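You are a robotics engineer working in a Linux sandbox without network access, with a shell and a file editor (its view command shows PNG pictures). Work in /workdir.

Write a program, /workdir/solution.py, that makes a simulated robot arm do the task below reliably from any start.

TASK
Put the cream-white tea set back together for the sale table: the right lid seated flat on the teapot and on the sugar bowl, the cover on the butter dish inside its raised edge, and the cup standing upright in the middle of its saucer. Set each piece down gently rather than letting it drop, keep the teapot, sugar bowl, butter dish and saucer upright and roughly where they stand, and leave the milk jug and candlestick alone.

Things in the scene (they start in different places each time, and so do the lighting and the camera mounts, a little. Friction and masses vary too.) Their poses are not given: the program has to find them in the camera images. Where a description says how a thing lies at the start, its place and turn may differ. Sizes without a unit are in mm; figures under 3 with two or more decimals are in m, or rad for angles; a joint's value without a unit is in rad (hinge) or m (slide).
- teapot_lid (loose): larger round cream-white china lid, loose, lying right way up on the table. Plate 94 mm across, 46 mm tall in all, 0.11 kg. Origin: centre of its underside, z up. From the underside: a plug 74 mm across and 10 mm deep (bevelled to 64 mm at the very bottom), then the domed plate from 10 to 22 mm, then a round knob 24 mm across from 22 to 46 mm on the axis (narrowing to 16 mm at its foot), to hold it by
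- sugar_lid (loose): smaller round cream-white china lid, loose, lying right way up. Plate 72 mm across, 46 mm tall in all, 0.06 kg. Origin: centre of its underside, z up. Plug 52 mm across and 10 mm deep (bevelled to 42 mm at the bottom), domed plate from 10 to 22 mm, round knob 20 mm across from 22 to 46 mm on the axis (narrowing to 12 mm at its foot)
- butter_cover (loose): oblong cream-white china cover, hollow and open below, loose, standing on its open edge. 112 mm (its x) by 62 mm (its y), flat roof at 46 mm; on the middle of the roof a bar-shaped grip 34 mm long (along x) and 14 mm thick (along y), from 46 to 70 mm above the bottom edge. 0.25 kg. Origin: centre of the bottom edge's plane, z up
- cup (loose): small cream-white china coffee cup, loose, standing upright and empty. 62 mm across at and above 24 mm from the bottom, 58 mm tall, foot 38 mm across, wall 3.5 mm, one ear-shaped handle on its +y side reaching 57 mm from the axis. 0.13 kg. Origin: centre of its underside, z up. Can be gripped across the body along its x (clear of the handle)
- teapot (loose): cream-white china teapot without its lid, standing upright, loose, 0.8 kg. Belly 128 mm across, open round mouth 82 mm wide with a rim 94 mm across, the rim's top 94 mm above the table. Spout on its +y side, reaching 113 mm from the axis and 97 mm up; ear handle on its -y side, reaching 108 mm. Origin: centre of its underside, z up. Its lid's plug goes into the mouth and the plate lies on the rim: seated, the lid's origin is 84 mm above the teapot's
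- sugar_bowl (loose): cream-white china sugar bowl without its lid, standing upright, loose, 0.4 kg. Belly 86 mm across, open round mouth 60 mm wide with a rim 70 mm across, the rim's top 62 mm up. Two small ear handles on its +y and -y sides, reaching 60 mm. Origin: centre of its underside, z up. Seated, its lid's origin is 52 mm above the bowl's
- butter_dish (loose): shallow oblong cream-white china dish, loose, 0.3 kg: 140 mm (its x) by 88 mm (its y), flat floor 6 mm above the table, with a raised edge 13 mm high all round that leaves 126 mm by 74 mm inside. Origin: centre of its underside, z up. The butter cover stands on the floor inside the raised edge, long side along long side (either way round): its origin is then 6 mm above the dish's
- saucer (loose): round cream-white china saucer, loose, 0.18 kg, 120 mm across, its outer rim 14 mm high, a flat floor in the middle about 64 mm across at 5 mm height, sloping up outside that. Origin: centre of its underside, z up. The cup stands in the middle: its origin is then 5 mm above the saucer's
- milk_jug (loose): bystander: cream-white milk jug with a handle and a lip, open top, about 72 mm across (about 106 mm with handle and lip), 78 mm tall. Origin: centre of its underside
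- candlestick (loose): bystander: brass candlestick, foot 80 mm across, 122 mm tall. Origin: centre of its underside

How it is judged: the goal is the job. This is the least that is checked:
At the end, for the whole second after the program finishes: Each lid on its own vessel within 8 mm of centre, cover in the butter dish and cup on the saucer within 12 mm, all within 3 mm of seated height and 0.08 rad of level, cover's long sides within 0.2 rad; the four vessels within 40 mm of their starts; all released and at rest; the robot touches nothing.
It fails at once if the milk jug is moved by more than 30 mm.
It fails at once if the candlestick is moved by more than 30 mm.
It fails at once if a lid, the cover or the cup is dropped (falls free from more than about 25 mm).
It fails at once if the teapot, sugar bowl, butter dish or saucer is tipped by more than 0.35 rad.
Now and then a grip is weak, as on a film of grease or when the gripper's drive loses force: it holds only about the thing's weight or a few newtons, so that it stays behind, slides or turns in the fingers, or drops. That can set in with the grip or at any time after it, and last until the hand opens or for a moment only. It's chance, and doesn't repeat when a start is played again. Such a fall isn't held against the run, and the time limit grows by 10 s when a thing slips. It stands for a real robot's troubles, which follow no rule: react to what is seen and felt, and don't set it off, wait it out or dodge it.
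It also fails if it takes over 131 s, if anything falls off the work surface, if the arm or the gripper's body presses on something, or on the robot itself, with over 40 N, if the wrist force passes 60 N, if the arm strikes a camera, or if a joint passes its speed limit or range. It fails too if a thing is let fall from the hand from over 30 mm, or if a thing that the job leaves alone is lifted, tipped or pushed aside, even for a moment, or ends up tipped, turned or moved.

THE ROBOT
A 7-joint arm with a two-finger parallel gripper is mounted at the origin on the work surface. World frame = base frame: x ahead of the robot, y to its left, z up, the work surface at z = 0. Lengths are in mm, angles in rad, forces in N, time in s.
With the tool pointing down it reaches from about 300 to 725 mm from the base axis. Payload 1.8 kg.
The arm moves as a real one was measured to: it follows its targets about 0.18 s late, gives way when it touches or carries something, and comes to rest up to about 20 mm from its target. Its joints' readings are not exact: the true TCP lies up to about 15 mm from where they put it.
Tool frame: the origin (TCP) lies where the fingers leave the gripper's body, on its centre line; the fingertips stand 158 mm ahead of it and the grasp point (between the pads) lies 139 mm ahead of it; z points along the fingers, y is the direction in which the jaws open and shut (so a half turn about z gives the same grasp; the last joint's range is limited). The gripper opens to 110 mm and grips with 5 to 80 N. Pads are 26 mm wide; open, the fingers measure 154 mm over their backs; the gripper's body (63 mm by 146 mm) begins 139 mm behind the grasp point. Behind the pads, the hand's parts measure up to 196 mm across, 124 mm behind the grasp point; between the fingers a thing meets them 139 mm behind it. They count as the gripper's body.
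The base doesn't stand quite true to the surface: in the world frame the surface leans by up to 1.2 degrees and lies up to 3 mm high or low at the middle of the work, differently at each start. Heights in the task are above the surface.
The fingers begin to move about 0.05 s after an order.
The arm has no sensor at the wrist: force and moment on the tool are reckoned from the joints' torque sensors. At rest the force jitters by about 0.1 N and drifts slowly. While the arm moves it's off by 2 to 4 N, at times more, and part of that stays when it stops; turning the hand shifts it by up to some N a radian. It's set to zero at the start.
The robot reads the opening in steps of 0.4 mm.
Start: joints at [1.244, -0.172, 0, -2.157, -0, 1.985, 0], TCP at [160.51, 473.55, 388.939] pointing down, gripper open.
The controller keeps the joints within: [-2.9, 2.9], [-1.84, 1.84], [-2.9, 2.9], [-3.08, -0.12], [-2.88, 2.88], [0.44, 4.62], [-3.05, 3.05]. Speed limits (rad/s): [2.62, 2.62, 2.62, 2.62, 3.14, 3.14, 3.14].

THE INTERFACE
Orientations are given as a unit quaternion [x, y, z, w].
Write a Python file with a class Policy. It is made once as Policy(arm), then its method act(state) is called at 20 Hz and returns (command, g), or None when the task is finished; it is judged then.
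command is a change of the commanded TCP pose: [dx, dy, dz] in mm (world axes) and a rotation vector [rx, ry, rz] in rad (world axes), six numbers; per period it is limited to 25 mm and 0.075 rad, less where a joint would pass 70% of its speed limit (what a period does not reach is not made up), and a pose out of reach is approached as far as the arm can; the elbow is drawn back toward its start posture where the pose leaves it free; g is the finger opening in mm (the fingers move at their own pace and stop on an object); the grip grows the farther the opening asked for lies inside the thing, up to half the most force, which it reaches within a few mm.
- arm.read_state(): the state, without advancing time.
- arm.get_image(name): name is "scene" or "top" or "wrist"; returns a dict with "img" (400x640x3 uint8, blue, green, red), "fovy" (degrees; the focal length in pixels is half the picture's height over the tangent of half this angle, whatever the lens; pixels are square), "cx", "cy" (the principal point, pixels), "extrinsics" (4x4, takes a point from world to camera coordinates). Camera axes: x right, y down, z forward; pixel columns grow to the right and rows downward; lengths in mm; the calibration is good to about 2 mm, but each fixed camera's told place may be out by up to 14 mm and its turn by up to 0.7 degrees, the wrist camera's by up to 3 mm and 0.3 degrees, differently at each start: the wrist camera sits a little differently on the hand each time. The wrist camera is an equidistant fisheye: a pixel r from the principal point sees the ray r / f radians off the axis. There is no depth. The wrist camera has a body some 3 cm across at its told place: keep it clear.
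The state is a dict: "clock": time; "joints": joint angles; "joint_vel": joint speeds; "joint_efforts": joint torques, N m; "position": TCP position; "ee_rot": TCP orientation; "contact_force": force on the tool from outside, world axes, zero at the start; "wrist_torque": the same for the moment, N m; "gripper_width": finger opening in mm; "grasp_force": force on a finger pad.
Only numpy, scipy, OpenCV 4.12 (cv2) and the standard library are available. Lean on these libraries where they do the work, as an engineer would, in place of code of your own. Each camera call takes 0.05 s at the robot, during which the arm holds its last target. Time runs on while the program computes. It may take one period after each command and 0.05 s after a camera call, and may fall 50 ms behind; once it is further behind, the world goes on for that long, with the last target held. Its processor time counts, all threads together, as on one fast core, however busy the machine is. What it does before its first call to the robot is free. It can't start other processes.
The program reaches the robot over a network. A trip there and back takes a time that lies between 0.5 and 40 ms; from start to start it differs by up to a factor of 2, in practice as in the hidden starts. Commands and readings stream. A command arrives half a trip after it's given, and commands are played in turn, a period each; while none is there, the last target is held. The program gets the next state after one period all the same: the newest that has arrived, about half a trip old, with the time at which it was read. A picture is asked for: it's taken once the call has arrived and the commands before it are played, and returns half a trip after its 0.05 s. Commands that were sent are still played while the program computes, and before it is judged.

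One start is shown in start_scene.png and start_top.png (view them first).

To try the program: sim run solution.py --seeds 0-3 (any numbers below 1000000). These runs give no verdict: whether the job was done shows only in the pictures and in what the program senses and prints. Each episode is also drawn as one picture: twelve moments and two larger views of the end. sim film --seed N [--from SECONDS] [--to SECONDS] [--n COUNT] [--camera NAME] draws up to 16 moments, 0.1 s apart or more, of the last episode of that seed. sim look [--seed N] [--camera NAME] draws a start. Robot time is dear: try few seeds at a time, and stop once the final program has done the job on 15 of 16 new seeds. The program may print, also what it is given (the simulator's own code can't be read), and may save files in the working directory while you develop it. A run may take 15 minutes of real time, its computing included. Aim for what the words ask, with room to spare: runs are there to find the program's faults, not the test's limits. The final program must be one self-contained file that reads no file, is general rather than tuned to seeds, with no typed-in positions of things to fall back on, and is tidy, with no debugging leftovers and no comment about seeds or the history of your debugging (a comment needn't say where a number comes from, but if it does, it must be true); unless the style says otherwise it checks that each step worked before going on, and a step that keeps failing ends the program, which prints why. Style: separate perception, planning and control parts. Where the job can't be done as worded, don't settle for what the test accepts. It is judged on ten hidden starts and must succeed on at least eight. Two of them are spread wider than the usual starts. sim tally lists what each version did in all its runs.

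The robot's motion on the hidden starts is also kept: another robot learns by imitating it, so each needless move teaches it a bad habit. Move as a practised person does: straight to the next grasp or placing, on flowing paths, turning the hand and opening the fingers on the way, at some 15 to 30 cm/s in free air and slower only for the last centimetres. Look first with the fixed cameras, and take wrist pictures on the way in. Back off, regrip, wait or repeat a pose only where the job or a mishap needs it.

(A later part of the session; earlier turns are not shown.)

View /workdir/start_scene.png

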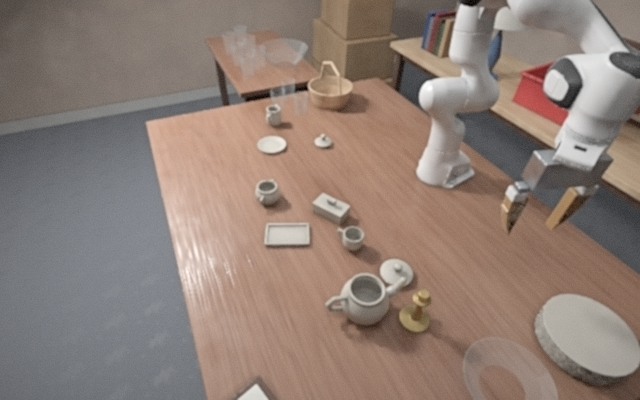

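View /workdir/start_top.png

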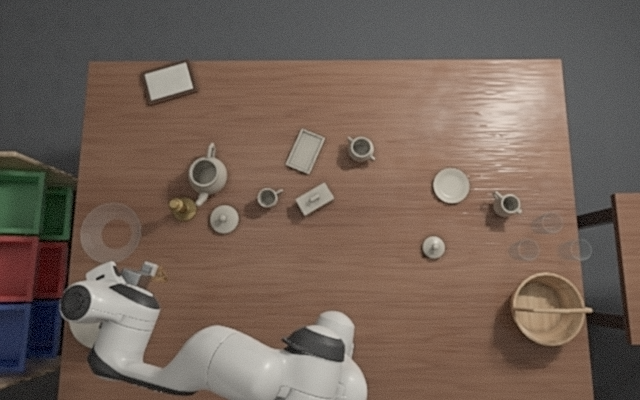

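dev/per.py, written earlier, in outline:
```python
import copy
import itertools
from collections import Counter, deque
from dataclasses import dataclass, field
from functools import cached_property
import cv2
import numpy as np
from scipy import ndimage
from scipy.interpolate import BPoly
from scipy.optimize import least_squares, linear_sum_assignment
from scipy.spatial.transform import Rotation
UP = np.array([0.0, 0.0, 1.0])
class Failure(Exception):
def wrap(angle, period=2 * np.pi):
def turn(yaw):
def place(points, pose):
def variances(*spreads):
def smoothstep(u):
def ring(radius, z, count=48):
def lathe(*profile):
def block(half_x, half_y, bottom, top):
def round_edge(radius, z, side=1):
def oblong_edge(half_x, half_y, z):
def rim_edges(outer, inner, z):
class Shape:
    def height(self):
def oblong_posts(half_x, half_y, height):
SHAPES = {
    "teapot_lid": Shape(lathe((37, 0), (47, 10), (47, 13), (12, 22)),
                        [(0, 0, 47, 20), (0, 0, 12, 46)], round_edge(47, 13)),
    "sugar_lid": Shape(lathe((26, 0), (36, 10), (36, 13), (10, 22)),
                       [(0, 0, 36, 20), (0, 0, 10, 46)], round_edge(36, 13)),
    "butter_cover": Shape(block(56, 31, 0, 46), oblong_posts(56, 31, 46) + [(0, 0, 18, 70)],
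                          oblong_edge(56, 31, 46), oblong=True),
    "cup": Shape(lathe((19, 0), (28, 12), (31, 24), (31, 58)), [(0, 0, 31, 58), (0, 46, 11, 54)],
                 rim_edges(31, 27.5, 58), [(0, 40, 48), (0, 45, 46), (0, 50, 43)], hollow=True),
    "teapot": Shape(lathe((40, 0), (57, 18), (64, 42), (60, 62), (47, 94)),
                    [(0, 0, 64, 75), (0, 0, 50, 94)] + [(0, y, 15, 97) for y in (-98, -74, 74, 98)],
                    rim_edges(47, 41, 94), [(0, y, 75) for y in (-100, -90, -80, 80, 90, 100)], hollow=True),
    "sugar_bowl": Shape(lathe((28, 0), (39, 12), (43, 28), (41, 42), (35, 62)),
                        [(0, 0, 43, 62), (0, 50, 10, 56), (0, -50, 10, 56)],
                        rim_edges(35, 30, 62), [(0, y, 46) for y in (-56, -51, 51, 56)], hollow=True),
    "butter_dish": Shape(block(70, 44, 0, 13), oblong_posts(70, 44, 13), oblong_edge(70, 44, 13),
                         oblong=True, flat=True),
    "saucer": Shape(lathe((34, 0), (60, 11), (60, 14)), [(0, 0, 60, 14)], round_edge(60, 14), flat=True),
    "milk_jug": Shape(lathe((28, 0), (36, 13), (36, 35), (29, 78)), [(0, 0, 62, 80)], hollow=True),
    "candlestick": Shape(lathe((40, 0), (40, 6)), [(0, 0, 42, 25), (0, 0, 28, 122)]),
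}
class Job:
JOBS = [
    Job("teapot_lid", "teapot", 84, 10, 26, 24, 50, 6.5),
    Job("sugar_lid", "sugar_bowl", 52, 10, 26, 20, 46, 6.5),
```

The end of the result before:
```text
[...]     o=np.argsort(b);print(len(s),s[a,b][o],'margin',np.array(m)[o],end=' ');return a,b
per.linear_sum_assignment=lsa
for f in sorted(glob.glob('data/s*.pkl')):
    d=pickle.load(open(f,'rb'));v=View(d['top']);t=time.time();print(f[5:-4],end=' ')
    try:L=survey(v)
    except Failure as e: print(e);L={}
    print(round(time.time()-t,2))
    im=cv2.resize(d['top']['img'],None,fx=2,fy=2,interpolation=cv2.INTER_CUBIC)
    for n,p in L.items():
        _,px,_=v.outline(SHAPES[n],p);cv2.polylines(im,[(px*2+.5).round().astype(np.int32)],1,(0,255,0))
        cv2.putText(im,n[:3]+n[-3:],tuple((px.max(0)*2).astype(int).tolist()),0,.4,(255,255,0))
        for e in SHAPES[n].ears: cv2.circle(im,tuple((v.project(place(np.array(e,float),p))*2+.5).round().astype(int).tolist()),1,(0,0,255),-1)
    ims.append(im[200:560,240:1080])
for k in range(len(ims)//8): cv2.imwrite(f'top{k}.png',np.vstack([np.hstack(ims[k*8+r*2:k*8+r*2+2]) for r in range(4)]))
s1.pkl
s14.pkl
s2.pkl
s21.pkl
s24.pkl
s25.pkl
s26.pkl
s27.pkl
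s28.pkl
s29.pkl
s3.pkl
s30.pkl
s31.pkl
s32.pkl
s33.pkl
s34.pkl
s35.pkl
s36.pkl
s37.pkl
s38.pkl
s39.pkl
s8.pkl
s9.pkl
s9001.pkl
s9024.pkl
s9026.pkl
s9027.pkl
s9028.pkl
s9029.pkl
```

```bash
cd /workdir/dev && grep -n "def match_blob" -A52 p2_perc.py | tail -42; cat p1_head.py p2_perc.py > per.py; python3 -c "
import pickle,cv2,numpy as np
from per import *
d=pickle.load(open('runs/s34.pkl','rb'));s=d['shots'][1];v=View(s)
b=brass_mask(v)
cv2.imwrite('a.png',cv2.resize(np.vstack([s['img'][80:320,100:560],np.dstack([(b*255).astype(np.uint8)[80:320,100:560]]*3)]),None,fx=2.2,fy=2.2,interpolation=cv2.INTER_CUBIC))
"
```

View /workdir/dev/a.png

```text
155-
156-
157-def hollowness(view, centre, radius):
158-    """1 where a bright ring surrounds a dark inside, as at a vessel's mouth, and 0 on a solid top."""
159-    discs = [ring(radius * part, 0, 24) + centre for part in np.linspace(0.2, 1, 9)]
160-    light = sample(view.image, view.project(np.array(discs)))[..., 1]
161-    return smoothstep((1 - np.median(light[:5]) / np.median(light.max(0)) - 0.1) / 0.2)
162-
163-
164-def handle_scores(view, shape, pose):
165-    """For each of HANDLE_YAWS, how clearly thin strips of china stick out where the handles would be."""
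166-    strips = np.stack([np.array(shape.ears, float) + (x, 0, 0) for x in (0, -11, 11)])
167-    pixels = view.project(np.stack([place(strips, np.r_[pose[:3], yaw]) for yaw in HANDLE_YAWS]))
168-    redness = tint(sample(view.image, pixels))
169-    contrast = (redness[:, 1:].mean(1) + redness[:, 1:].min(1)) / 2 - redness[:, 0]
170-    china = sample(view.china, pixels[:, 0])
171-    return (contrast / 0.07 * (0.2 + 0.8 * china) * view.shows(pixels).all(1)).mean(1)
172-
173-
174-def survey(view):
175-    """Poses of all the things, from the top camera."""
176-    names = [name for name in SHAPES if name != "candlestick"]
177-    blobs = blob_centres(view, view.china, 16)
178-    if len(blobs) < len(names):
179-        raise Failure(f"only {len(blobs)} pieces of china are in sight")
180-    matches = [[match_blob(view, view.china, SHAPES[name], pixel) for name in names] for pixel in blobs]
181-    scores = np.array([[score for score, _ in row] for row in matches])
182-    for row, blob_scores in zip(matches, scores):
183-        likeliest = blob_scores.argmax()
184-        body = SHAPES[names[likeliest]].body
185-        top = body[body[:, 2] == body[:, 2].max()]
186-        hollow = hollowness(view, place(top.mean(0), row[likeliest][1]), max(np.abs(top[:, 1]).max(), 30))
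187-        blob_scores -= [0.25 * abs(hollow - SHAPES[name].hollow) for name in names]
188-    layout = {}
189-    for blob, kind in zip(*linear_sum_assignment(scores, maximize=True)):
190-        name, shape, (score, pose) = names[kind], SHAPES[names[kind]], matches[blob][kind]
191-        if score < 0.15:
192-            raise Failure(f"nothing looks like the {name}")
193-        layout[name] = fit_pose(view, shape, pose, variances(5, 5, 0.1, 0.14), (3, 2), fine=False).pose
194-        if shape.ears:
195-            layout[name][3] = HANDLE_YAWS[handle_scores(view, shape, layout[name]).argmax()]
196-    brass = brass_mask(view)
```

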